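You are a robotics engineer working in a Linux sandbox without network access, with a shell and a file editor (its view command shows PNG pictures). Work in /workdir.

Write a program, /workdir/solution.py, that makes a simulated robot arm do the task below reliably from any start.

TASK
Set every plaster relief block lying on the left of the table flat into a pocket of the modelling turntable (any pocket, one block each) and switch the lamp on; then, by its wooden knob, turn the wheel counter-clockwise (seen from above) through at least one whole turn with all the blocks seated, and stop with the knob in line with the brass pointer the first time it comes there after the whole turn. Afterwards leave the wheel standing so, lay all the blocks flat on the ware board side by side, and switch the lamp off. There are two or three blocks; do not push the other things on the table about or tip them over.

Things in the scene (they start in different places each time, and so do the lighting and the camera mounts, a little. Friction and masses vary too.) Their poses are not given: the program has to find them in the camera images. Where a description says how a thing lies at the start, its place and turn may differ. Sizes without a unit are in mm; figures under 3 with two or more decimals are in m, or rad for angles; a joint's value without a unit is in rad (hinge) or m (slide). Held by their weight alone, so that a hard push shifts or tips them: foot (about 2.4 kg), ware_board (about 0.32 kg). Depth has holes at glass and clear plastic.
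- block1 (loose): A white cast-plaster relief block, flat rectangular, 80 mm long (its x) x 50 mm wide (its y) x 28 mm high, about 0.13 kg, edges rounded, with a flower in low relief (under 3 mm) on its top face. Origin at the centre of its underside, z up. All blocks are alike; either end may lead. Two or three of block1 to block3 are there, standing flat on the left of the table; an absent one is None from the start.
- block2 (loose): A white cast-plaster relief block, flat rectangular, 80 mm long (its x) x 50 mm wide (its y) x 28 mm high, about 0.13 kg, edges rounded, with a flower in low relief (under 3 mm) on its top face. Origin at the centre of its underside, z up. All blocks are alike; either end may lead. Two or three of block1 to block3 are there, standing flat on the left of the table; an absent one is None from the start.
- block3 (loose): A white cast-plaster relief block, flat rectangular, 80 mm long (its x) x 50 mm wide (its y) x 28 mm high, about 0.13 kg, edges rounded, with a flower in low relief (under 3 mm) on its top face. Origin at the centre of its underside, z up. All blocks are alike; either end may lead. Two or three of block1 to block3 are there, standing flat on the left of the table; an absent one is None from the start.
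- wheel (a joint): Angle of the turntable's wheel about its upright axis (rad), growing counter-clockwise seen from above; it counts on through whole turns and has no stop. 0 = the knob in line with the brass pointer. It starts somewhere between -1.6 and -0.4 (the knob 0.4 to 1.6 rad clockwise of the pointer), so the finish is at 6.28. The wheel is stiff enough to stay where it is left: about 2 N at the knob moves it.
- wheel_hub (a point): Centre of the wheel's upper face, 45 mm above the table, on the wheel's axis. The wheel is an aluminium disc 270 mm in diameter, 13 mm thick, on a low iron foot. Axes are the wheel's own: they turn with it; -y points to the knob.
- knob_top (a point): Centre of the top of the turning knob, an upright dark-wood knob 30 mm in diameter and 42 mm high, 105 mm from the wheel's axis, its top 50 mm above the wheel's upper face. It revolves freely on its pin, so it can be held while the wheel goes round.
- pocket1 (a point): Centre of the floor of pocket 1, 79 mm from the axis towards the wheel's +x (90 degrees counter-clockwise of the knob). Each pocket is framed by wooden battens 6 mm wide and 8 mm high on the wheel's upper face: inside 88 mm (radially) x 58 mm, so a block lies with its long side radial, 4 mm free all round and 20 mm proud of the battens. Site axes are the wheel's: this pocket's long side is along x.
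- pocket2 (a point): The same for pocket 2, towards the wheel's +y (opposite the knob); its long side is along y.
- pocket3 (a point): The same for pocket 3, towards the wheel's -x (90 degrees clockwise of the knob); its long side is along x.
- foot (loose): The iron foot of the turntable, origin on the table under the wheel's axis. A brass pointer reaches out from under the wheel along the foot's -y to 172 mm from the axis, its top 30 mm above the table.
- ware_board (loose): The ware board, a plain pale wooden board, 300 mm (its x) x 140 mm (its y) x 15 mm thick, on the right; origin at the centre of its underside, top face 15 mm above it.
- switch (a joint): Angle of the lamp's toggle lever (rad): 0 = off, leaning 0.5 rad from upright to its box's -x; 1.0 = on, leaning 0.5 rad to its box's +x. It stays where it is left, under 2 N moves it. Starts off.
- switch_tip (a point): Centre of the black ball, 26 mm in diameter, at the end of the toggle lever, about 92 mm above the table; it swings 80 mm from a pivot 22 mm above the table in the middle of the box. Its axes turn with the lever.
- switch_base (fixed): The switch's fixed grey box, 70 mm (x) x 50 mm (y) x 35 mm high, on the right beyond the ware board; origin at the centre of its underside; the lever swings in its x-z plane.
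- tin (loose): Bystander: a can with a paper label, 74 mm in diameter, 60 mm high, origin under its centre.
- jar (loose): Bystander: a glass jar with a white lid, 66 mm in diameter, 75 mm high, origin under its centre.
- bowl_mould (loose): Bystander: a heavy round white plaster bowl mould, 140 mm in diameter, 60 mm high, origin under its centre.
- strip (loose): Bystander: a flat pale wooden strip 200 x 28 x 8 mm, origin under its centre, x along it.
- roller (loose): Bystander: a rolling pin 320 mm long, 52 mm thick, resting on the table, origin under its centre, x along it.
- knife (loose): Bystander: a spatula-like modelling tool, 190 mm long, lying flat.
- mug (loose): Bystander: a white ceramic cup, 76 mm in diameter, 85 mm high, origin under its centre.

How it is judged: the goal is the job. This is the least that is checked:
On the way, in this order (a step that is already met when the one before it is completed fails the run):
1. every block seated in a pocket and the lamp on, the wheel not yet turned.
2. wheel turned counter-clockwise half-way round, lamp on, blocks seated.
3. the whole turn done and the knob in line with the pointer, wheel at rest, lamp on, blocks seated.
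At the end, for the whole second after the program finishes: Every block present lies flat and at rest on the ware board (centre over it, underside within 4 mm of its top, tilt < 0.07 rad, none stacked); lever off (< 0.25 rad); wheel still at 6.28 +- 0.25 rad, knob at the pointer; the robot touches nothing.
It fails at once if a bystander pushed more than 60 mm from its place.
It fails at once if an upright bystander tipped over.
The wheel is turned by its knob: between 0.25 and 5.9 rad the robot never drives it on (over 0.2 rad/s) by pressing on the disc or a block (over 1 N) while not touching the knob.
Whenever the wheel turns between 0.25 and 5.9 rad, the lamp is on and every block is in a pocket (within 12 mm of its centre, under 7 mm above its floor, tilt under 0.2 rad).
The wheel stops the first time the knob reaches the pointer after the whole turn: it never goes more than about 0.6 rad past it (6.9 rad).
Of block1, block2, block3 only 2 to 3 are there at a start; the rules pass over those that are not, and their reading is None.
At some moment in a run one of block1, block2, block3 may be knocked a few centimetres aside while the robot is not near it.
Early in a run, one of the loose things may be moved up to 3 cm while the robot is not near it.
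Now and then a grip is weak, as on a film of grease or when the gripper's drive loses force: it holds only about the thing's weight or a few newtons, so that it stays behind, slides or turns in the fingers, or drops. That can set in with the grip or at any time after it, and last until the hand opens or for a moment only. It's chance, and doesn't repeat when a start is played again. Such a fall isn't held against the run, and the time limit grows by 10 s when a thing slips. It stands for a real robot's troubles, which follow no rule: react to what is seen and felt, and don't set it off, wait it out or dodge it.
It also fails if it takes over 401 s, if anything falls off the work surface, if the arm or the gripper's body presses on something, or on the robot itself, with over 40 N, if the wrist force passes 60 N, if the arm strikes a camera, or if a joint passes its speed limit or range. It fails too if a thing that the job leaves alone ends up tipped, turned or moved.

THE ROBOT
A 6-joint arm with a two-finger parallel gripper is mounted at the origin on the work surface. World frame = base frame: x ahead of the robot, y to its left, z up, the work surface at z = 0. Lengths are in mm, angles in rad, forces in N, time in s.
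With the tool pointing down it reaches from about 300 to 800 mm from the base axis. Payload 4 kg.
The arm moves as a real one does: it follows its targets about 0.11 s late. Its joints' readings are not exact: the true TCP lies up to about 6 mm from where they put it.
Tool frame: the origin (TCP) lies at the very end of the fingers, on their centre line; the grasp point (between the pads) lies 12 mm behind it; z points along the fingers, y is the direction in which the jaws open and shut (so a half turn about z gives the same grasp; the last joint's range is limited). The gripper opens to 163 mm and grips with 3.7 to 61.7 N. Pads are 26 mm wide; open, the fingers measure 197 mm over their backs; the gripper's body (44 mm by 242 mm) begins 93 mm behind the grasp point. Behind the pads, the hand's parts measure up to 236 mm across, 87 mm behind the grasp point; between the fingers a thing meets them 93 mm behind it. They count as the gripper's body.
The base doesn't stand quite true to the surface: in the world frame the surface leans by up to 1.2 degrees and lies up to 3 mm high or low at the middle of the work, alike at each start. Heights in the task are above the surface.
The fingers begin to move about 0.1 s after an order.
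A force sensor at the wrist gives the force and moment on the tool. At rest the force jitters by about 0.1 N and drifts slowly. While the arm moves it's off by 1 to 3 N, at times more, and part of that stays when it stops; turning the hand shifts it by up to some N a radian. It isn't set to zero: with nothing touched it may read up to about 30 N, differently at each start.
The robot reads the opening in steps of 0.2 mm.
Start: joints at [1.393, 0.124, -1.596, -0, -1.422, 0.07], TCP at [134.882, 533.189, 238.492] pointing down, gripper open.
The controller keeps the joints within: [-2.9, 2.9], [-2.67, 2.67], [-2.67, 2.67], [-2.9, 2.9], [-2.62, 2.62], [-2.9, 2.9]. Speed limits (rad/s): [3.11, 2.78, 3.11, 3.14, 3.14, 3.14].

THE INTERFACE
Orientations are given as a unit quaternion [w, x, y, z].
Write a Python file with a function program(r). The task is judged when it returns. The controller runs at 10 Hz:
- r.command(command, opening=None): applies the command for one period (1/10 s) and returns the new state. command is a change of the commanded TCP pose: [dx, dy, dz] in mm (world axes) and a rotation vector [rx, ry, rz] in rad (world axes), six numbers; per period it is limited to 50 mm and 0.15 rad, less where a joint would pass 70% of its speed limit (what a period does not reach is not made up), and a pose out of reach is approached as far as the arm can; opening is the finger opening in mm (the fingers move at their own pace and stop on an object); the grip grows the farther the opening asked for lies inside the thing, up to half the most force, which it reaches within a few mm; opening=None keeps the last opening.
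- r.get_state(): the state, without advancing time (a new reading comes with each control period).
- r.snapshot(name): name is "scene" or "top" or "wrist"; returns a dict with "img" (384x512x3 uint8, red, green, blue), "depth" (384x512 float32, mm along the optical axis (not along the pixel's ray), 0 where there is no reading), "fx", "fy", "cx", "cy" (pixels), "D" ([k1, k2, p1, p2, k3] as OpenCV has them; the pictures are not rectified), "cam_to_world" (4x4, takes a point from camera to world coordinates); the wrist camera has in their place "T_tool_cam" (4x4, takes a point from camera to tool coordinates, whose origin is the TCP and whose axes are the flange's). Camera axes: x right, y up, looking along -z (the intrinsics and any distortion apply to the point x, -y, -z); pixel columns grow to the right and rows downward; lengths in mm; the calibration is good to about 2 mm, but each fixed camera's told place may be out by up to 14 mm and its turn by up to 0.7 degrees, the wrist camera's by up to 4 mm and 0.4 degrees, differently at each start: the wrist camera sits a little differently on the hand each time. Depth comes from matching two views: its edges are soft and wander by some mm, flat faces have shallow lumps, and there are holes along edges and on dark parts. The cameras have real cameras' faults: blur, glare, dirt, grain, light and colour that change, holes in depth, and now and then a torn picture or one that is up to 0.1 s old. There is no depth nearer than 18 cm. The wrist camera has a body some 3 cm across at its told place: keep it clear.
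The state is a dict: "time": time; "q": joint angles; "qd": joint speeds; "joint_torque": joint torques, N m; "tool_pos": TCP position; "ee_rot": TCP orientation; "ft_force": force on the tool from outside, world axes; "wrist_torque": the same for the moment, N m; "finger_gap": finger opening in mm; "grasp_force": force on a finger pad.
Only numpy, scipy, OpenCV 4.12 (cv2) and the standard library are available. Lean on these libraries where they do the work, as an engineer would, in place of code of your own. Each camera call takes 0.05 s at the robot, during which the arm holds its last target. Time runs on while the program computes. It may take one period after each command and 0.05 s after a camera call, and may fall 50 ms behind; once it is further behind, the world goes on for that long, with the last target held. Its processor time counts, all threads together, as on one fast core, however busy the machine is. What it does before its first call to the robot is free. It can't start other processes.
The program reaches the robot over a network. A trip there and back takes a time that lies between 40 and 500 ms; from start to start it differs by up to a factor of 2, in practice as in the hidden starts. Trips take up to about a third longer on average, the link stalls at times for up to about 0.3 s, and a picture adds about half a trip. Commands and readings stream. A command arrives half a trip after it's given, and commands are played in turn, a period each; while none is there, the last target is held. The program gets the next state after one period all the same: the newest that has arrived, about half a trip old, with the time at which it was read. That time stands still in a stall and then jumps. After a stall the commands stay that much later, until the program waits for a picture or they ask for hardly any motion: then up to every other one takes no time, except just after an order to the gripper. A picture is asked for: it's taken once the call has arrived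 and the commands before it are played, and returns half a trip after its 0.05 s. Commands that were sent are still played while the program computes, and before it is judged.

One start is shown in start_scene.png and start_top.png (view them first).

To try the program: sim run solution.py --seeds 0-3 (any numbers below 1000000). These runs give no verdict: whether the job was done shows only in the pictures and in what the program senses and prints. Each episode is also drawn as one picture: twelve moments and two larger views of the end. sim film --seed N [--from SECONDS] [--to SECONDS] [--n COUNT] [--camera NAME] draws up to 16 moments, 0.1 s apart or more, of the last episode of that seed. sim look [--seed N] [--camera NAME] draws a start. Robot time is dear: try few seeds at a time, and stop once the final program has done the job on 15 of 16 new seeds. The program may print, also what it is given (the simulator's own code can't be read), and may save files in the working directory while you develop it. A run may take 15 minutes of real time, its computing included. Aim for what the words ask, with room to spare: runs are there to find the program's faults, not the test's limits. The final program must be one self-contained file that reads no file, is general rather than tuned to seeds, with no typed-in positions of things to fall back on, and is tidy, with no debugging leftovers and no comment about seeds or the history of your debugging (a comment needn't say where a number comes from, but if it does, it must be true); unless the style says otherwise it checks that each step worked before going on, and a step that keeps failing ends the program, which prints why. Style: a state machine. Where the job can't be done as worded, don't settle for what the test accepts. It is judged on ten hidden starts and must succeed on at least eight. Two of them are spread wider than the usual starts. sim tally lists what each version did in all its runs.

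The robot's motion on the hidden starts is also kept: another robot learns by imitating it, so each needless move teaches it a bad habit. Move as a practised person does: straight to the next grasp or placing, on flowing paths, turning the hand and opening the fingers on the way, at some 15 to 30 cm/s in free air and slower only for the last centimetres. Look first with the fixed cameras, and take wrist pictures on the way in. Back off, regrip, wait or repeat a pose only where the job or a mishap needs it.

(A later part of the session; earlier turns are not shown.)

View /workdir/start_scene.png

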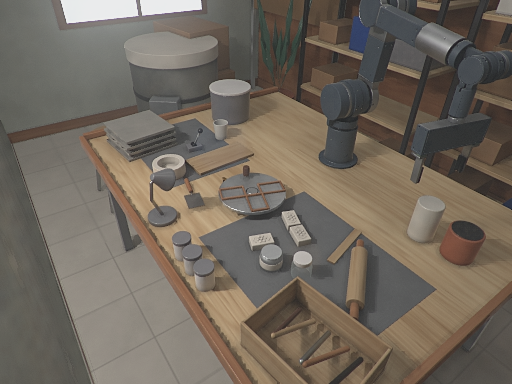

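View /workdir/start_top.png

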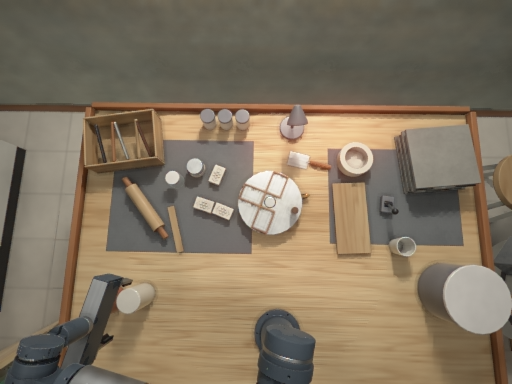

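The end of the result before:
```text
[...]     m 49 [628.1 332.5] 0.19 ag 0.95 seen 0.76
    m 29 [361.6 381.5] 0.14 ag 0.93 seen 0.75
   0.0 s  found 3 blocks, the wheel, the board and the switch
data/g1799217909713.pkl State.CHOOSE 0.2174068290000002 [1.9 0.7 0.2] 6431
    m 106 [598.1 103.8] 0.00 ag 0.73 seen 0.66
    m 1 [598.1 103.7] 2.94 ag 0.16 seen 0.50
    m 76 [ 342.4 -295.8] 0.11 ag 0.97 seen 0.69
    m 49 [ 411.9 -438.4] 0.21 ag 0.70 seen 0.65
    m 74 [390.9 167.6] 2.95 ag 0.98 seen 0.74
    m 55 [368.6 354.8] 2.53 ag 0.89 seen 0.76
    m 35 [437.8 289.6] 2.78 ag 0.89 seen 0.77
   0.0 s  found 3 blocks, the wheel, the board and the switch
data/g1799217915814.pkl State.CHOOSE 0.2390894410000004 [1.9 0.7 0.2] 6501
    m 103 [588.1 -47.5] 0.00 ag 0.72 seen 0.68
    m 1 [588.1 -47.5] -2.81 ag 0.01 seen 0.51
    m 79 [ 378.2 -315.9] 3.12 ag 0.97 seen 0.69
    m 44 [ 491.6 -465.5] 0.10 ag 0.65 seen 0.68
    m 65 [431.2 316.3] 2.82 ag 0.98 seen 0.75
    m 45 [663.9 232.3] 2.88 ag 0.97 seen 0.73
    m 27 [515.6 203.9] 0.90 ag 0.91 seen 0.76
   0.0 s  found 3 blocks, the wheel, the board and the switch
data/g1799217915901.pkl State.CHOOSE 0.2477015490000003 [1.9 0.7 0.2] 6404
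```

```bash
cd /workdir; python3 - <<'E'
s=open('solution.py').read()
def rep(a,b):
    global s
    assert s.count(a)==1,a
    s=s.replace(a,b)
rep('''BALL_GRIP, KNOB_GRIP = 17.0, 17.0


''','')
rep('KNOB_OPENING, BALL_OPENING = 50.0, 44.0','KNOB_OPENING, KNOB_GRIP = 50.0, 17.0\nBALL_OPENING, BALL_GRIP = 44.0, 17.0')
rep('''np.array([*unit(lean + wrap(self.on_bearing - lean, np.pi) * 0), 0])
        if abs(wrap(lean - self.on_bearing)) > np.pi / 2:
            towards = -towards
''','''self.table.axes @ unit(self.on_bearing + wrap(lean - self.on_bearing, np.pi))
''')
rep('''view.evidence(table.raised(KNOB_HEIGHT), 12, 20),
                        (grid((KNOB_RADIUS, 0), 12, 3), np.ones(81)))]''','''view.evidence(table.raised(KNOB_HEIGHT - 5), 24, 25),
                        (grid((KNOB_RADIUS, 0), 12, 3), np.ones(81)))]''')
rep('disc = view.evidence(face, 10, 60)','disc = view.evidence(face, 16, 60)')
rep('rim.agreement < 0.6 or knob.agreement < -0.3','rim.agreement < 0.5 or knob.agreement < -0.2')
rep('if match.agreement < 0.5:\n            break','if match.agreement < 0.4:\n            break')
rep('''left, 7, 11, count=3)
        top = self.table.raised(BLOCK_HEIGHT)
        self.blocks = [Block(top.lift(face.centre), face.yaw, top) for face in faces if face.agreement > 0.65]
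''','''left, 7, 11, count=4)
        top = self.table.raised(BLOCK_HEIGHT)
        self.blocks = [Block(top.lift(face.centre), face.yaw, top) for face in faces
                       if face.agreement * face.seen > 0.48 and lies_flat(view, table, face.centre, face.yaw)][:3]
''')
rep('BOARD_SIZE[1] / 2], 7, 12)','BOARD_SIZE[1] / 2], 7, 15,count=3)')
rep('& (distance(scenery, (0, 0)) > 200)','& (np.abs(distance(scenery, (0, 0)) - 600) < 400)')
open('solution.py','w').write(s)
E
python3 dev/off.py; sed -i 's/, 7, 15,count=3)/, 7, 15)/' solution.py
cat > dev/wrap.py <<'E'
import sys,pickle,time,traceback,numpy as np
SRC=open('/workdir/solution.py').read()
import types
S=types.ModuleType('S');sys.modules['S']=S;exec(compile(SRC,'solution.py','exec'),S.__dict__)
#HOOK
class W:
    def __init__(s,r): s.r=r;s.log=[];s.pics=[];s.job=None
    def get_state(s): return s.r.get_state()
    def command(s,c,opening=None):
        st=s.r.command(c,opening);f=sys._getframe(1);names=[]
        while f: names.append(f.f_code.co_name);f=f.f_back
        s.log.append(dict(st,c=np.array(c),cmd=s.job.arm.pose[:3]+c[:3],op=opening,tag='/'.join(names[1:names.index('run')][::-1]) if 'run' in names else ''));return st
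    def snapshot(s,n):
        a=s.r.snapshot(n);j=s.job
        s.pics.append(dict(a,name=n,state=s.r.get_state(),tag=sys._getframe(3).f_code.co_name,i=len(s.log),
          ctx=pickle.dumps({k:v for k,v in j.__dict__.items() if k not in('robot','arm','scenery')})));return a
def program(r):
    w=W(r);w.job=S.Job(w)
    try: w.job.run()
    except S.Stuck as e: print('Giving up',e)
    except Exception: traceback.print_exc(file=sys.stdout)
    t=[p for p in w.pics if p['name']=='top'][0]
    f='data/r%d_%d.pkl'%(time.time(),t['cam_to_world'][0,3]*100);print(f)
    pickle.dump((w.log,w.pics),open(f,'wb'))
E
sim run dev/wrap.py --seeds 0
```

```text
    m 107 [558.1  73.8] 0.00 ag 0.79 seen 0.65
    m 1 [558.1  73.7] -2.56 ag 0.86 seen 0.61
    m 75 [ 448.2 -201.2] 0.01 ag 0.96 seen 0.71
    m 170 [ 532.7 -348.2] 0.26 ag 0.88 seen 0.62
    m 151 [ 398.4 -527.2] 0.02 ag 0.76 seen 0.53
    m 141 [ 615.4 -554.8] 0.20 ag 0.78 seen 0.42
    m 85 [286.8 336.9] 0.00 ag 0.98 seen 0.76
    m 64 [567.7 338.2] 0.03 ag 0.97 seen 0.73
    m 44 [475.8 309.3] 2.89 ag 0.95 seen 0.73
    m 20 [351.6 571.4] 0.21 ag 0.55 seen 0.62
   0.0 s  found 3 blocks, the wheel, the board and the switch
data/g17992176728.pkl State.CHOOSE 0.464008765 [1.9 0.7 0.2] 5222
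    m 111 [606.9  21.9] 0.00 ag 0.88 seen 0.61
    m 1 [606.9  21.9] -2.04 ag 0.94 seen 0.64
    m 78 [ 386.1 -344.8] 0.07 ag 0.98 seen 0.70
    m 59 [ 492.4 -496.1] 0.28 ag 0.83 seen 0.63
    m 47 [ 326.2 -543.8] -0.05 ag 0.73 seen 0.51
    m 44 [ 604.9 -538.6] 0.10 ag 0.77 seen 0.39
    m 88 [480.2 376.2] 2.00 ag 0.97 seen 0.74
    m 63 [430.3 213.5] 1.82 ag 0.90 seen 0.74
    m 32 [420.2 299.2] 2.06 ag 0.84 seen 0.76
    m 11 [428.1 518.4] 0.48 ag 0.67 seen 0.47
   0.0 s  found 3 blocks, the wheel, the board and the switch
data/g17992176738.pkl State.CHOOSE 0.28876149799999995 [ 1.1  4.  -0.3] 5152
    m 116 [551.2 -80.6] 0.00 ag 0.91 seen 0.61
    m 1 [551.3 -80.6] -1.87 ag 0.91 seen 0.71
    m 80 [ 360.8 -293.1] 3.06 ag 0.95 seen 0.71
    m 127 [ 429.4 -456.3] 0.30 ag 0.79 seen 0.66
    m 114 [ 337.6 -572.2] 2.90 ag 0.75 seen 0.51
    m 104 [ 616.7 -558.2] 0.02 ag 0.79 seen 0.38
    m 70 [585.6 182. ] 1.10 ag 0.87 seen 0.75
    m 33 [621.5 259.4] 1.33 ag 0.82 seen 0.74
    m 13 [370.4 549.9] 0.36 ag 0.59 seen 0.65
    m 4 [842.  -59.1] 1.63 ag 0.68 seen 0.45
   0.0 s  found 2 blocks, the wheel, the board and the switch
data/g1799217908614.pkl State.CHOOSE 0.3131695649999999 [1.9 0.7 0.2] 5204
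    m 113 [590.  104.4] 0.00 ag 0.87 seen 0.62
    m 1 [590.  104.4] 2.91 ag 0.77 seen 0.63
    m 78 [ 352.  -275.6] 0.04 ag 0.97 seen 0.71
    m 193 [ 452.6 -416.5] 2.65 ag 0.74 seen 0.60
    m 178 [ 403.2 -583.2] 0.63 ag 0.71 seen 0.49
    m 163 [ 610.6 -566.1] 0.04 ag 0.91 seen 0.32
    m 112 [489.4 371.4] 1.24 ag 0.97 seen 0.72
    m 80 [523.1 455. ] 1.21 ag 0.95 seen 0.72
    m 53 [579.5 291.4] 1.98 ag 0.94 seen 0.72
    m 32 [363.8 659.8] 0.35 ag 0.61 seen 0.61
   0.0 s  found 3 blocks, the wheel, the board and the switch
data/g1799217908833.pkl State.CHOOSE 0.6598137479999999 [1.9 0.7 0.2] 4940
    m 114 [611.2  69.4] 0.00 ag 0.88 seen 0.62
    m 1 [611.3  69.4] -2.89 ag 0.97 seen 0.74
    m 74 [ 443.  -310.6] 0.11 ag 0.95 seen 0.72
    m 90 [ 508.2 -455. ] 0.21 ag 0.85 seen 0.65
    m 80 [ 400.6 -554.8] 0.04 ag 0.71 seen 0.52
    m 70 [ 618.  -558.7] 0.07 ag 0.79 seen 0.40
    m 46 [398.8 215.2] 1.96 ag 0.96 seen 0.75
    m 28 [642.5 305.8] 3.00 ag 0.93 seen 0.75
    m 8 [398.4 490.9] 0.95 ag 0.72 seen 0.62
   0.0 s  found 2 blocks, the wheel, the board and the switch
data/g1799217908879.pkl State.CHOOSE 0.2642953069999998 [1.9 0.7 0.2] 5426
    m 107 [621.2  20.6] 0.00 ag 0.82 seen 0.63
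    m 1 [621.2  20.6] -2.13 ag 0.93 seen 0.65
    m 74 [ 446.5 -262.5] 3.02 ag 0.95 seen 0.71
    m 142 [ 499.9 -420. ] 2.82 ag 0.88 seen 0.61
    m 124 [ 363.8 -520.6] 0.27 ag 0.75 seen 0.52
    m 110 [ 735.2 -392.9] 1.12 ag 0.70 seen 0.41
    m 65 [467.5 167.1] 0.89 ag 0.95 seen 0.76
    m 49 [628.1 332.5] 0.19 ag 0.95 seen 0.76
    m 29 [361.6 381.5] 0.14 ag 0.93 seen 0.75
    m 5 [392.2 538.1] 0.66 ag 0.60 seen 0.57
   0.0 s  found 3 blocks, the wheel, the board and the switch
data/g1799217909713.pkl State.CHOOSE 0.28027031299999994 [1.9 0.7 0.2] 4936
    m 109 [598.1 103.8] 0.00 ag 0.86 seen 0.62
    m 1 [598.1 103.7] 2.94 ag 0.94 seen 0.68
    m 76 [ 342.4 -295.8] 0.11 ag 0.97 seen 0.69
    m 89 [ 412.4 -437.5] 0.11 ag 0.88 seen 0.62
    m 72 [ 323.1 -587.1] 0.21 ag 0.72 seen 0.51
    m 69 [ 601.4 -556.5] 0.11 ag 0.82 seen 0.38
    m 74 [390.9 167.6] 2.95 ag 0.98 seen 0.74
    m 55 [368.6 354.8] 2.53 ag 0.89 seen 0.76
    m 35 [437.8 289.6] 2.78 ag 0.89 seen 0.77
    m 21 [540.1 623.9] 0.46 ag 0.69 seen 0.50
   0.0 s  found 3 blocks, the wheel, the board and the switch
data/g1799217915814.pkl State.CHOOSE 0.2649610120000001 [1.9 0.7 0.2] 5235
    m 110 [588.1 -47.5] 0.00 ag 0.86 seen 0.62
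    m 1 [588.1 -47.5] -2.81 ag 0.81 seen 0.62
    m 79 [ 378.2 -315.9] 3.12 ag 0.97 seen 0.69
    m 85 [ 490.7 -465.1] 0.08 ag 0.82 seen 0.65
    m 75 [ 352.9 -553. ] 3.08 ag 0.68 seen 0.53
    m 67 [ 610.1 -557.4] 0.08 ag 0.79 seen 0.39
    m 65 [431.2 316.3] 2.82 ag 0.98 seen 0.75
    m 45 [663.9 232.3] 2.88 ag 0.97 seen 0.73
    m 27 [515.6 203.9] 0.90 ag 0.91 seen 0.76
    m 13 [370.8 539.4] 0.57 ag 0.66 seen 0.47
   0.0 s  found 3 blocks, the wheel, the board and the switch
data/g1799217915901.pkl State.CHOOSE 0.28469449299999994 [1.9 0.7 0.2] 4969
seed 0: ran (33.43 s, 0.12 s of it while the program computed)
  peaks (forces smoothed over 0.04 s; joint_speed as a share of its limit): {'wrist_N': 6.69, 'joint_speed': 0.39}
  printed:
       0.0 s  found 3 blocks, the wheel, the board and the switch
       9.0 s  a block lies in pocket 3
      17.2 s  a block lies in pocket 2
      25.8 s  a block lies in pocket 1
      29.0 s  the switch is not seen
      29.8 s  the switch is not seen
      30.6 s  the switch is not seen
      31.3 s  the switch is not seen
      32.1 s  the switch is not seen
    Giving up the switch is not seen (5 times)
    data/r1799218955_34962.pkl
seed 0 drawn, picture: /workdir/pics/film_10_0.png
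1 run
```

```bash
cd /workdir; cat > dev/lib.py <<'E'
import sys,pickle,glob,time,numpy as np,cv2
sys.path.insert(0,'/workdir');import solution as S;sys.modules['S']=S
np.set_printoptions(precision=1,suppress=True,linewidth=200)
def load(k=-1):
    f=k if isinstance(k,str) else sorted(glob.glob('data/r*.pkl'))[k]
    log,pics=pickle.load(open(f,'rb'))
    for p in pics:p['ctx']=pickle.loads(p['ctx'])
    return log,pics
def view(p):
    h=np.eye(4);h[:3,:3]=S.measured_rotation(p['state']).as_matrix();h[:3,3]=p['state']['tool_pos']
    v=S.View(p,h@p['ctx']['mount'],False);t=p['ctx']['table'].fitted(v.cloud(4),22 if not p['ctx']['top_aligned'] else 10);return v,t
def verbose():
    orig=S.best_match
    def bm(*a,**k):
        m=orig(*a,**k);print('    m',len(a[1]),m.centre,'%.3f ag %.2f seen %.2f'%(m.yaw,m.agreement,m.seen));return m
    S.best_match=bm
def sheet(ps,out='dev/m.png',cols=4):
    ims=[]
    for p in ps:
        im=p['img'][...,::-1].copy();cv2.putText(im,'%s %.1f'%(p['tag'],p['state']['time']),(5,20),0,.6,(0,0,255),2)
        if p['name']=='wrist' and p['ctx']['mount'] is not None:
            v,t=view(p);h=t.height(v.points)
        else:
            v=S.View(p,p.get('cam_to_world',np.eye(4)),True);h=v.points[...,2]
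        c=cv2.applyColorMap(np.clip((np.nan_to_num(h)+10)*2.2,0,255).astype(np.uint8),cv2.COLORMAP_TURBO);c[np.isnan(h)]=0
        ims.append(np.vstack([im,c]))
    while len(ims)%cols:ims.append(ims[0]*0)
    cv2.imwrite(out,np.vstack([np.hstack(ims[i:i+cols]) for i in range(0,len(ims),cols)]))
E
cat > dev/a.py <<'E'
from lib import *
log,pics=load();verbose()
sheet(pics[2:10])
for p in pics[2:9]:
    v,t=view(p);c=p['ctx'];print(p['tag'],p['state']['time'],p['state']['tool_pos']);t0=time.process_time()
    if p['tag']=='switch':print(c['switch_centre'],S.find_lever(v,t,c['switch_centre']))
    if p['tag']=='seat':S.find_wheel(v,t,c['wheel'])
    if p['tag']=='pick':S.find_blocks(v,t,p['state']['tool_pos']+[35,0,0],60)
    print(time.process_time()-t0)
for l in log[:100]:print('%.2f'%l['time'],l['tag'],l['cmd'],l['tool_pos'],l['ft_force'],'%.1f %.1f'%(l['finger_gap'],l['grasp_force']))
E
python3 dev/a.py
```

View /workdir/dev/m.png

```text
pick 3.1 [251.6 336.2  98.6]
    m 42 [273.2 331.6] 0.033 ag 0.95 seen 0.70
0.02871903900000028
seat 7.5167 [480.1 163.3 115. ]
    m 289 [549.5  71.5] 0.000 ag 0.97 seen 0.24
    m 9 [547.2  72.3] -2.526 ag 0.90 seen 0.31
0.0630334389999998
pick 11.3083 [430.4 313.   98.4]
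    m 39 [464.  304.8] 2.800 ag 0.99 seen 0.72
0.032711474000000074
seat 15.725 [583.   98.1 115.2]
    m 289 [545.   72.7] 0.000 ag 0.98 seen 0.42
    m 9 [546.4  73.3] -2.528 ag 0.97 seen 0.37
0.07185871099999996
pick 19.5667 [520.2 329.5  98.4]
    m 38 [554.3 337.7] 0.120 ag 0.99 seen 0.76
0.028289658000000273
seat 24.3583 [571.8  38.  116. ]
    m 289 [545.9  74.6] 0.000 ag 0.99 seen 0.36
    m 9 [546.9  74.2] -2.539 ag 0.98 seen 0.28
0.07469177400000016
switch 28.975 [ 483.1 -351.4  148.5]
[ 517.7 -352.7] None
0.007824921000000096
0.69 pick/travel_to_look/travel/follow [136.1 531.1 236.8] [134.9 533.2 238.5] [  6.6  13.1 -21.9] 163.3 0.0
0.76 pick/travel_to_look/travel/follow [138.4 527.1 233.9] [134.9 533.2 238.5] [  6.6  13.1 -21.9] 163.3 0.0
0.89 pick/travel_to_look/travel/follow [142.4 520.4 229.2] [134.9 533.2 239.3] [  6.3  12.8 -22. ] 163.3 0.0
0.99 pick/travel_to_look/travel/follow [148.  511.  222.5] [136.4 531.6 238.2] [  6.3  14.  -21.8] 163.3 0.0
1.07 pick/travel_to_look/travel/follow [155.1 499.  214. ] [138.7 527.3 234.8] [  6.2  15.1 -21.7] 163.3 0.0
1.18 pick/travel_to_look/travel/follow [163.2 485.2 204.2] [144.  517.6 227.5] [  7.   12.7 -21.6] 160.1 0.0
1.29 pick/travel_to_look/travel/follow [171.8 470.7 193.9] [150.8 506.4 219.7] [  5.2  12.9 -21.8] 142.0 0.0
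1.37 pick/travel_to_look/travel/follow [180.4 456.2 183.6] [156.4 497.1 213.1] [  6.6  15.8 -22.8] 127.5 0.0
1.48 pick/travel_to_look/travel/follow [189.  441.7 173.3] [166.  480.6 201.6] [  7.6  13.9 -20.8] 104.5 0.0
1.60 pick/travel_to_look/travel/follow [197.6 427.1 162.9] [175.8 463.6 189.7] [  7.3  14.  -21.4] 81.5 0.0
1.67 pick/travel_to_look/travel/follow [206.3 412.6 152.6] [180.8 454.9 183.7] [  7.9  11.8 -21.5] 70.4 0.0
1.79 pick/travel_to_look/travel/follow [214.9 398.  142.3] [191.2 438.5 171.8] [  5.4  13.7 -22.5] 66.4 0.0
1.88 pick/travel_to_look/travel/follow [223.4 383.6 132. ] [199.  425.  162.2] [  7.9  12.6 -22.4] 65.9 0.0
1.97 pick/travel_to_look/travel/follow [231.6 369.8 122.2] [206.2 412.7 153.5] [  8.7  11.4 -22.2] 65.9 0.0
2.08 pick/travel_to_look/travel/follow [238.7 357.8 113.7] [215.5 397.1 142.4] [  7.2  12.7 -22.3] 65.9 0.0
2.18 pick/travel_to_look/travel/follow [244.3 348.4 107. ] [224.2 382.1 131.8] [  5.7  13.  -22.8] 65.9 0.0
2.28 pick/travel_to_look/travel/follow [248.2 341.7 102.3] [232.  369.2 122.6] [  8.5  13.9 -21.2] 65.9 0.0
2.35 pick/travel_to_look/travel/follow [250.6 337.7  99.4] [236.7 361.1 116.8] [  7.6  12.7 -22.7] 65.9 0.0
2.47 pick/travel_to_look/travel/follow [251.6 336.   98.2] [243.4 349.4 108.5] [  7.4  12.7 -22. ] 65.9 0.0
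2.58 pick/travel_to_look/travel/follow [251.8 335.7  98. ] [248.  341.6 103. ] [  7.   12.1 -21.8] 65.9 0.0
2.68 pick/look_from_wrist/picture/hold [251.8 335.7  98. ] [250.4 337.9 100.2] [  7.3  12.4 -22.6] 65.9 0.0
2.77 pick/look_from_wrist/picture/hold [251.8 335.7  98. ] [251.3 336.6  99.1] [  7.9  13.  -22.5] 65.9 0.0
3.21 pick/descend/follow [254.1 335.3  95.3] [251.6 336.1  98.5] [  7.2  12.3 -22. ] 65.9 0.0
3.30 pick/descend/follow [258.6 334.6  90.1] [251.7 336.   98.4] [  7.3  12.3 -22. ] 65.9 0.0
3.39 pick/descend/follow [265.7 333.5  81. ] [252.9 336.1  98. ] [  6.7  12.2 -21.2] 65.9 0.0
3.47 pick/descend/follow [271.3 332.5  66.4] [255.  335.3  95.3] [  7.1  12.5 -21.3] 65.9 0.0
3.60 pick/descend/follow [273.1 332.   49.5] [261.5 332.8  84.7] [  6.6  12.5 -23.1] 65.9 0.0
3.69 pick/descend/follow [273.2 331.8  35.3] [267.3 332.5  75.4] [  7.3  11.5 -21. ] 65.9 0.0
3.80 pick/descend/follow [273.2 331.6  25.3] [273.  333.5  60.6] [  8.3  11.9 -20.9] 65.9 0.0
3.89 pick/descend/follow [273.2 331.5  18.9] [274.9 333.9  46.6] [  8.2  12.5 -23. ] 65.9 0.0
4.00 pick/descend/follow [273.2 331.5  14.6] [274.1 332.4  31.7] [  6.4  13.  -22.6] 65.9 0.0
4.08 pick/descend/follow [273.2 331.4  11.1] [273.4 331.3  25.1] [  7.7  11.7 -21.7] 65.9 0.0
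4.20 pick/descend/follow [273.2 331.4   8.1] [273.9 332.   19.3] [  7.9  11.9 -21.4] 65.9 0.0
4.30 pick/descend/follow [273.2 331.4   6.2] [274.1 332.2  15.5] [  7.6  12.1 -21.5] 65.9 0.0
4.41 pick/descend/follow [273.2 331.3   5.6] [273.9 331.9  11.5] [  6.8  13.  -21.7] 65.9 0.0
4.47 pick/grip/hold [273.2 331.3   5.6] [273.7 331.7   9.6] [  7.3  13.  -22.6] 65.9 0.0
4.59 pick/grip/hold [273.2 331.3   5.6] [273.4 331.3   6.6] [  7.6  12.3 -22.4] 65.9 0.0
4.70 pick/grip/hold [273.2 331.3   5.6] [273.4 331.2   6. ] [  7.2  12.3 -21.9] 65.2 0.0
4.78 pick/grip/hold [273.2 331.3   5.6] [273.4 331.3   6. ] [  7.3  12.4 -21.9] 53.8 0.0
4.89 seat/travel_to_look/travel/follow [273.2 331.3   8.7] [273.5 331.3   6. ] [  7.3  12.4 -21.9] 49.9 30.8
4.97 seat/travel_to_look/travel/follow [273.2 331.3  14. ] [273.5 331.3   6. ] [  7.3  12.4 -21.8] 49.9 30.8
5.10 seat/travel_to_look/travel/follow [273.2 331.3  22.6] [273.5 331.3   6. ] [  7.3  12.4 -23.4] 49.9 30.8
5.20 seat/travel_to_look/travel/follow [273.4 331.2  34.2] [272.8 330.3   7.7] [  7.4  11.4 -24.2] 49.9 30.8
5.30 seat/travel_to_look/travel/follow [277.  328.3  46.3] [271.8 328.8  12.9] [  7.9  11.7 -24.1] 49.9 30.8
5.40 seat/travel_to_look/travel/follow [285.3 321.5  55.8] [271.7 328.5  22.2] [  6.4  13.1 -25.1] 49.9 30.8
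5.50 seat/travel_to_look/travel/follow [297.5 311.6  62.4] [273.1 329.9  35.3] [  5.8  11.8 -23. ] 49.9 30.8
5.59 seat/travel_to_look/travel/follow [312.5 299.4  67. ] [277.3 328.7  47.4] [  5.7  13.9 -21.9] 49.9 30.8
5.70 seat/travel_to_look/travel/follow [328.7 286.2  71.6] [287.2 321.7  58. ] [  7.   12.1 -21.6] 49.9 30.8
5.79 seat/travel_to_look/travel/follow [345.2 272.8  76.2] [298.5 312.   63.6] [  7.4  10.7 -21.9] 49.9 30.8
5.88 seat/travel_to_look/travel/follow [361.6 259.5  80.9] [310.5 301.7  67.4] [  7.7  11.1 -21.8] 49.9 30.8
5.99 seat/travel_to_look/travel/follow [378.  246.2  85.5] [329.1 286.5  72.9] [  9.1  13.1 -22.4] 49.9 30.8
6.09 seat/travel_to_look/travel/follow [394.4 232.8  90.2] [346.  273.4  78.6] [  8.   13.2 -23. ] 49.9 30.8
6.20 seat/travel_to_look/travel/follow [410.8 219.5  94.8] [363.9 259.   83.9] [  6.5  11.8 -22.3] 49.9 30.8
6.31 seat/travel_to_look/travel/follow [427.1 206.2  99.4] [381.6 244.4  88.8] [  5.3  10.3 -23.5] 49.9 30.8
6.38 seat/travel_to_look/travel/follow [442.6 193.7 103.8] [393.9 234.3  92.3] [  7.   11.2 -23.3] 49.9 30.8
6.50 seat/travel_to_look/travel/follow [455.9 182.9 107.6] [413.  218.7  97.7] [  4.7  11.2 -24.2] 49.9 30.8
6.60 seat/travel_to_look/travel/follow [466.3 174.4 110.5] [429.2 205.6 102.3] [  6.2  10.9 -23.9] 49.9 30.8
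6.71 seat/travel_to_look/travel/follow [473.7 168.4 112.6] [445.6 192.3 106.9] [  9.3  11.5 -21.5] 49.9 30.8
6.80 seat/travel_to_look/travel/follow [478.1 164.8 113.9] [457.5 182.6 110.2] [  6.9  10.6 -23.6] 49.9 30.8
6.90 seat/travel_to_look/travel/follow [480.  163.3 114.4] [467.5 174.2 112.6] [  6.6  11.5 -21.3] 49.9 30.8
7.00 seat/travel_to_look/travel/follow [480.4 163.  114.5] [474.3 168.4 113.7] [  7.3  11.5 -22.7] 49.9 30.8
7.06 seat/look_from_wrist/picture/hold [480.4 163.  114.5] [476.9 166.1 114.1] [  7.   11.1 -22.7] 49.9 30.8
7.17 seat/look_from_wrist/picture/hold [480.4 163.  114.5] [479.4 163.8 114.6] [  7.2  12.1 -22.3] 49.9 30.8
7.62 seat/set_down/descend/follow [482.1 160.9 112.5] [480.3 163.3 115. ] [  7.   11.7 -23.3] 49.9 30.8
7.69 seat/set_down/descend/follow [485.4 156.9 108.6] [480.3 163.2 114.9] [  7.   12.  -23.2] 49.9 30.8
7.81 seat/set_down/descend/follow [490.9 150.2 102. ] [480.7 161.7 114. ] [  7.3  12.4 -23.3] 49.9 30.8
7.91 seat/set_down/descend/follow [497.1 142.7  92.7] [483.1 158.8 111.4] [  6.4  13.3 -21.9] 49.9 30.8
7.98 seat/set_down/descend/follow [500.7 138.3  81.7] [486.6 155.2 107.8] [  5.5  11.5 -22.9] 49.9 30.8
8.12 seat/set_down/descend/follow [501.6 137.2  72.9] [494.6 145.7  97.5] [  6.5  11.9 -22.4] 49.9 30.8
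8.18 seat/set_down/descend/follow [501.6 137.1  67.1] [497.9 141.3  90.8] [  6.8  12.4 -22.8] 49.9 30.8
8.31 seat/set_down/descend/follow [501.6 137.   63.1] [502.6 137.2  79. ] [  7.3  10.8 -23.5] 49.9 30.8
8.40 seat/set_down/descend/follow [501.6 137.   59.7] [503.7 136.8  72.4] [  7.4  11.1 -22.3] 49.9 30.8
8.50 seat/set_down/descend/follow [501.6 136.9  56.8] [502.7 136.8  66.8] [  6.9  11.6 -23.4] 49.9 30.8
8.61 seat/set_down/descend/follow [501.6 136.9  55. ] [502.2 136.8  62.8] [  7.   10.9 -23.8] 49.9 30.8
8.68 seat/set_down/descend/follow [501.6 136.9  54.5] [502.3 136.9  60.5] [  7.1  11.2 -23.6] 49.9 30.8
8.81 seat/set_down/release/hold [501.6 136.9  54.5] [502.  136.9  57. ] [  7.3  11.7 -23.6] 49.9 30.8
8.88 seat/set_down/release/hold [501.6 136.9  54.5] [501.8 136.8  55.6] [  6.9  11.6 -23.5] 49.9 30.8
9.01 seat/set_down/release/hold [501.6 136.9  54.5] [501.7 136.8  54.9] [  7.1  11.6 -21.6] 52.1 0.0
9.11 pick/travel_to_look/travel/follow [501.6 136.9  57.4] [501.8 136.8  54.8] [  6.9  11.5 -21.8] 63.5 0.0
9.20 pick/travel_to_look/travel/follow [501.6 136.9  62.4] [501.8 136.8  54.8] [  7.   11.5 -21.9] 65.7 0.0
9.30 pick/travel_to_look/travel/follow [501.6 136.9  70. ] [501.8 136.8  54.8] [  7.   11.5 -21.8] 65.9 0.0
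9.41 pick/travel_to_look/travel/follow [501.  138.2  79.5] [500.2 136.2  56.2] [  6.7  11.5 -21.2] 65.9 0.0
9.45 pick/travel_to_look/travel/follow [498.2 145.3  86.9] [499.3 135.9  57.8] [  7.   11.6 -21.9] 65.9 0.0
9.61 pick/travel_to_look/travel/follow [493.5 156.8  91.2] [499.9 136.2  71.2] [  8.7  11.  -20.3] 65.9 0.0
9.70 pick/travel_to_look/travel/follow [487.3 172.2  93. ] [501.2 138.2  80.6] [  7.8  11.3 -22. ] 65.9 0.0
9.81 pick/travel_to_look/travel/follow [479.9 190.5  93.7] [498.5 146.2  88.3] [  7.   10.8 -22. ] 65.9 0.0
9.89 pick/travel_to_look/travel/follow [471.9 210.3  94.4] [494.3 156.4  91.6] [  5.8  11.4 -22.4] 65.9 0.0
10.02 pick/travel_to_look/travel/follow [463.8 230.3  95.1] [486.6 176.7  94.3] [  6.8  13.2 -23.9] 65.9 0.0
10.11 pick/travel_to_look/travel/follow [455.8 250.1  95.8] [479.7 193.8  94.9] [  8.4  10.5 -22.7] 65.9 0.0
10.21 pick/travel_to_look/travel/follow [448.3 268.6  96.4] [470.8 213.1  95. ] [  5.3  12.9 -22.4] 65.9 0.0
10.30 pick/travel_to_look/travel/follow [442.  284.3  97. ] [463.3 231.4  96.4] [  7.3  10.8 -21.2] 65.9 0.0
10.38 pick/travel_to_look/travel/follow [437.  296.6  97.4] [457.  248.1  97.8] [  7.3  11.8 -22.7] 65.9 0.0
10.52 pick/travel_to_look/travel/follow [433.5 305.4  97.7] [447.2 272.6  98.8] [  7.5  11.  -21.5] 65.9 0.0
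10.58 pick/travel_to_look/travel/follow [431.3 310.6  97.9] [442.8 283.   99. ] [  6.9  11.8 -20.7] 65.9 0.0
10.70 pick/travel_to_look/travel/follow [430.4 312.8  98. ] [436.9 297.4  99. ] [  8.7  11.3 -20.3] 65.9 0.0
10.81 pick/travel_to_look/travel/follow [430.3 313.3  98. ] [433.3 306.2  98.6] [  6.6  11.  -21.8] 65.9 0.0
10.90 pick/look_from_wrist/picture/hold [430.3 313.3  98. ] [431.4 310.5  98.3] [  7.8  11.7 -22.1] 65.9 0.0
11.00 pick/look_from_wrist/picture/hold [430.3 313.3  98. ] [430.5 312.6  98.3] [  7.5  12.  -22.3] 65.9 0.0
11.39 pick/descend/follow [432.8 312.7  96.1] [430.5 313.1  98.5] [  7.3  11.9 -22. ] 65.9 0.0
11.50 pick/descend/follow [437.9 311.5  92.3] [430.4 313.2  98.4] [  7.2  12.  -22.4] 65.9 0.0
```

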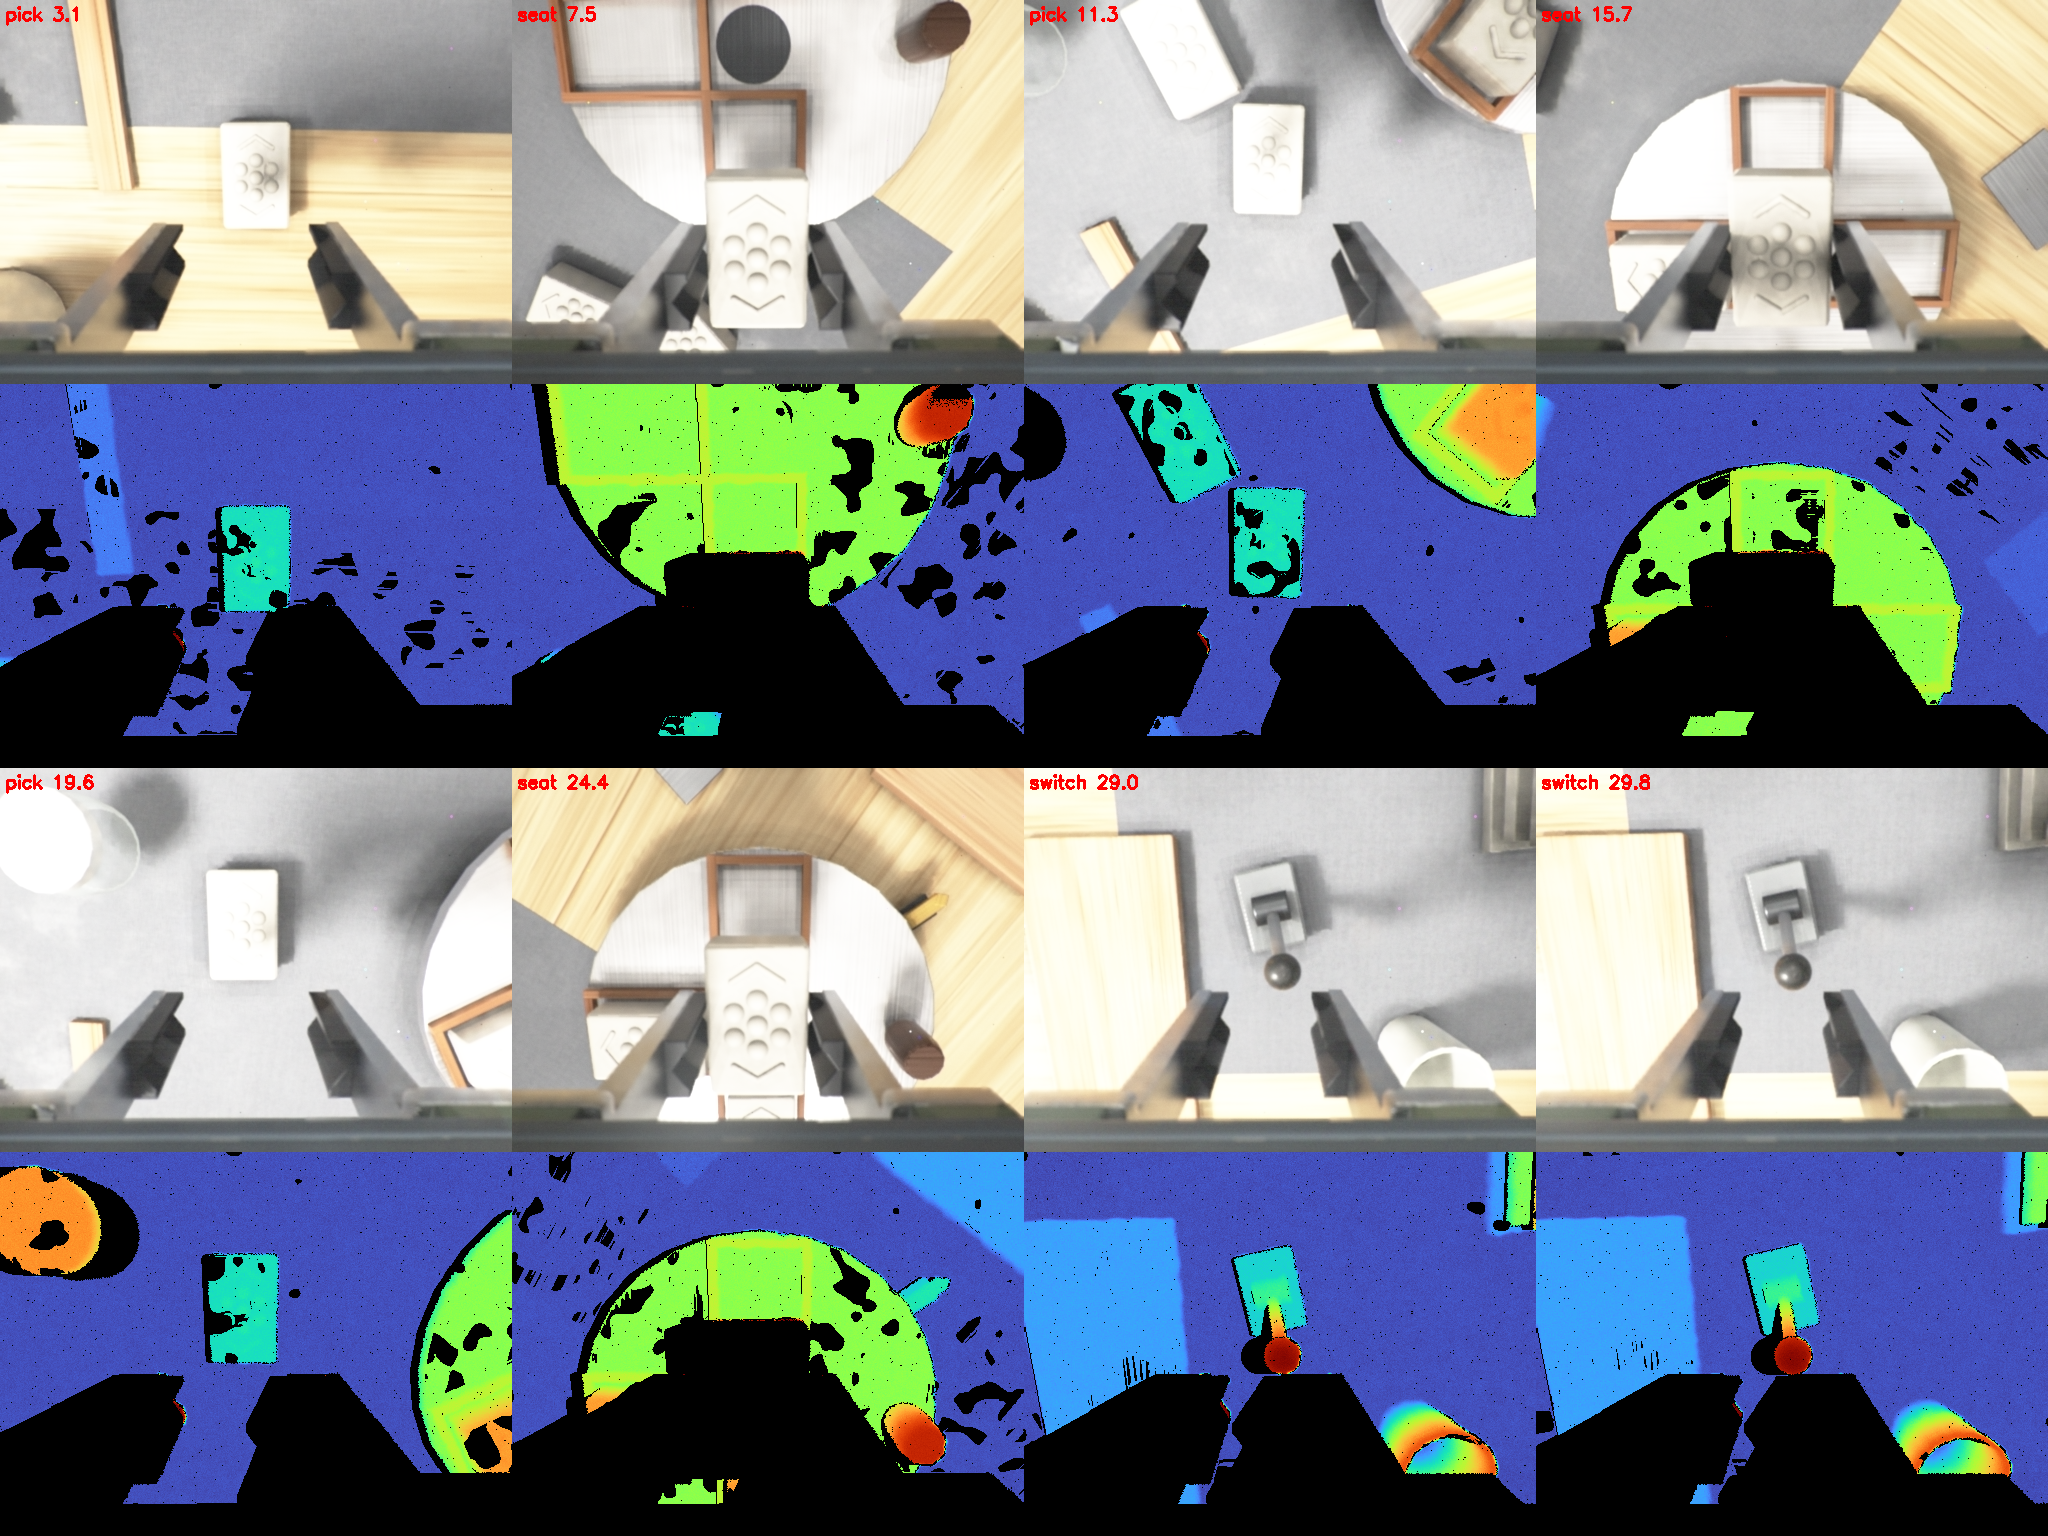

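```bash
cd /workdir; cat > dev/ed.py <<'E'
class Ed:
    def __enter__(s): s.s=open('/workdir/solution.py').read();return s.rep
    def rep(s,a,b):
        assert s.s.count(a)==1,(s.s.count(a),a)
        s.s=s.s.replace(a,b)
    def __exit__(s,t,*a):
        if t is None: open('/workdir/solution.py','w').write(s.s)
E
PYTHONPATH=dev python3 - <<'E'
from ed import Ed
with Ed() as rep:
    rep('step, below, count=1):','step, below, above, count=1):')
    rep('view.evidence(plane, below, 12 if view.coarse else 5)','view.evidence(plane, below, above)')
    rep('< reach], 5, 4, count=3)','< reach], 5, 4, 5, count=3)')
    rep('grid(near, 45, 5), 5, 4)','grid(near, 45, 5), 5, 7, 18)')
    rep('''        boards = find_rectangles(view, table.raised(BOARD_HEIGHT), BOARD_SIZE,
                                 wide[wide[:, 1] < self.wheel.centre[1]], 14, 7)
        if not boards:
            return self.failed("the ware board is not found", State.SURVEY)
        self.board = boards[0]
        boxes = find_rectangles(view, table.raised(BOX_HEIGHT), BOX_SIZE,
                                fine[fine[:, 1] < self.board.centre[1] - BOARD_SIZE[1] / 2], 7, 15)
        if not boxes:
            return self.failed("the switch is not found", State.SURVEY)
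        self.switch_centre = boxes[0].centre
''','''        self.board = find_board(view, table, wide[wide[:, 1] < self.wheel.centre[1]])
        if self.board is None:
            return self.failed("the ware board is not found", State.SURVEY)
        self.switch_centre = find_switch_roughly(view, table, fine[fine[:, 1] < self.board.centre[1] - BOARD_SIZE[1] / 2])
        if self.switch_centre is None:
            return self.failed("the switch is not found", State.SURVEY)
''')
    rep('''        boards = find_rectangles(view, table.raised(BOARD_HEIGHT), BOARD_SIZE, grid(self.board.centre, 56, 14), 14, 7)
        if boards:
            self.board = boards[0]
''','''        self.board = find_board(view, table, grid(self.board.centre, 56, 14)) or self.board
''')
    rep('left, 7, 11, count=4)','left, 7, 11, 12, count=4)')
    rep('''def find_wheel(view''','''def find_board(view, table, centres):
    boards = find_rectangles(view, table.raised(BOARD_HEIGHT), BOARD_SIZE, centres, 14, 7, 12)
    return boards[0] if boards and boards[0].agreement > 0.7 else None


def find_switch_roughly(view, table, centres):
    """Centre of the switch's box in a top picture. Unlike a cup or a bowl it has no tall wall round it."""
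    tall = view.sampler((table.height(view.points) > 48).astype(np.float32), table.raised(65))
    centres = centres[tall(centres[:, None] + grid((0, 0), 50, 12.5)).mean(axis=1) < 0.24]
    boxes = find_rectangles(view, table.raised(BOX_HEIGHT), BOX_SIZE, centres, 7, 15, 15)
    return boxes[0].centre if boxes and boxes[0].agreement > 0.6 else None


def find_wheel(view''')
    rep('''        expected = self.switch_centre
        if self.lamp_on:
            expected = expected + LEVER_LENGTH * np.sin(LEVER_LEAN) * unit(self.on_bearing)
''','''        leaning = unit(self.on_bearing) if self.lamp_on else -unit(yaw)
        expected = self.switch_centre + LEVER_LENGTH * np.sin(LEVER_LEAN) * leaning
''')
E
cat > dev/b.py <<'E'
from lib import *
for f in sorted(glob.glob('data/g*.pkl')):
    d=pickle.load(open(f,'rb'));s=d['top'];v=S.View(s,s['cam_to_world'],True);p=v.cloud(3);t=S.Plane((0,0,0)).fitted(p[S.distance(p,(0,0))<850],35,2.5)
    tall=v.sampler((t.height(v.points)>48).astype(np.float32),t.raised(65))
    c=S.grid((500,-520),(250,150),7)
    print([(m.centre,round(m.agreement*m.seen,2),round(float(tall(m.centre[None,None]+S.grid((0,0),50,12.5)).mean()),2)) for m in S.find_rectangles(v,t.raised(35),S.BOX_SIZE,c,7,15,15,3)],S.find_switch_roughly(v,t,c))
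E
python3 dev/b.py; sim run dev/wrap.py --seeds 0
```

```text
[(array([ 398.9, -527.4]), 0.41, 0.12), (array([ 615.5, -554.6]), 0.33, 0.56), (array([ 705.6, -548.4]), 0.22, 0.7)] [ 398.9 -527.4]
[(array([ 493. , -495.9]), 0.53, 0.05), (array([ 326.8, -544.5]), 0.39, 0.13), (array([ 604.6, -538.8]), 0.32, 0.55)] [ 493.  -495.9]
[(array([ 429.6, -456.6]), 0.53, 0.06), (array([ 336.8, -572.1]), 0.39, 0.17), (array([ 616.4, -559.4]), 0.31, 0.56)] [ 429.6 -456.6]
[(array([ 452.3, -416.8]), 0.45, 0.03), (array([ 403.8, -583. ]), 0.34, 0.19), (array([ 611.1, -565.9]), 0.3, 0.47)] [ 452.3 -416.8]
[(array([ 508.8, -454.4]), 0.55, 0.06), (array([ 401.6, -555. ]), 0.36, 0.18), (array([ 618.1, -558.9]), 0.32, 0.57)] [ 508.8 -454.4]
[(array([ 500. , -420.2]), 0.54, 0.06), (array([ 363.9, -520.9]), 0.4, 0.15), (array([ 733.6, -395.3]), 0.3, 0.18)] [ 500.  -420.2]
[(array([ 412.5, -437.8]), 0.55, 0.05), (array([ 322.8, -587.4]), 0.38, 0.19), (array([ 601.1, -556.8]), 0.33, 0.57)] [ 412.5 -437.8]
[(array([ 490.8, -465.3]), 0.53, 0.06), (array([ 353.4, -553.2]), 0.35, 0.18), (array([ 610.2, -557.2]), 0.31, 0.56)] [ 490.8 -465.3]
seed 0: ran (33.43 s, 0.24 s of it while the program computed)
  peaks (forces smoothed over 0.04 s; joint_speed as a share of its limit): {'wrist_N': 5.57, 'joint_speed': 0.39}
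  printed:
       0.0 s  found 3 blocks, the wheel, the board and the switch
       9.0 s  a block lies in pocket 3
      17.3 s  a block lies in pocket 2
      25.8 s  a block lies in pocket 1
      29.0 s  the switch is not seen
      29.8 s  the switch is not seen
      30.6 s  the switch is not seen
      31.3 s  the switch is not seen
      32.1 s  the switch is not seen
    Giving up the switch is not seen (5 times)
    data/r1799219072_34962.pkl
seed 0 drawn, picture: /workdir/pics/film_11_0.png
1 run
```

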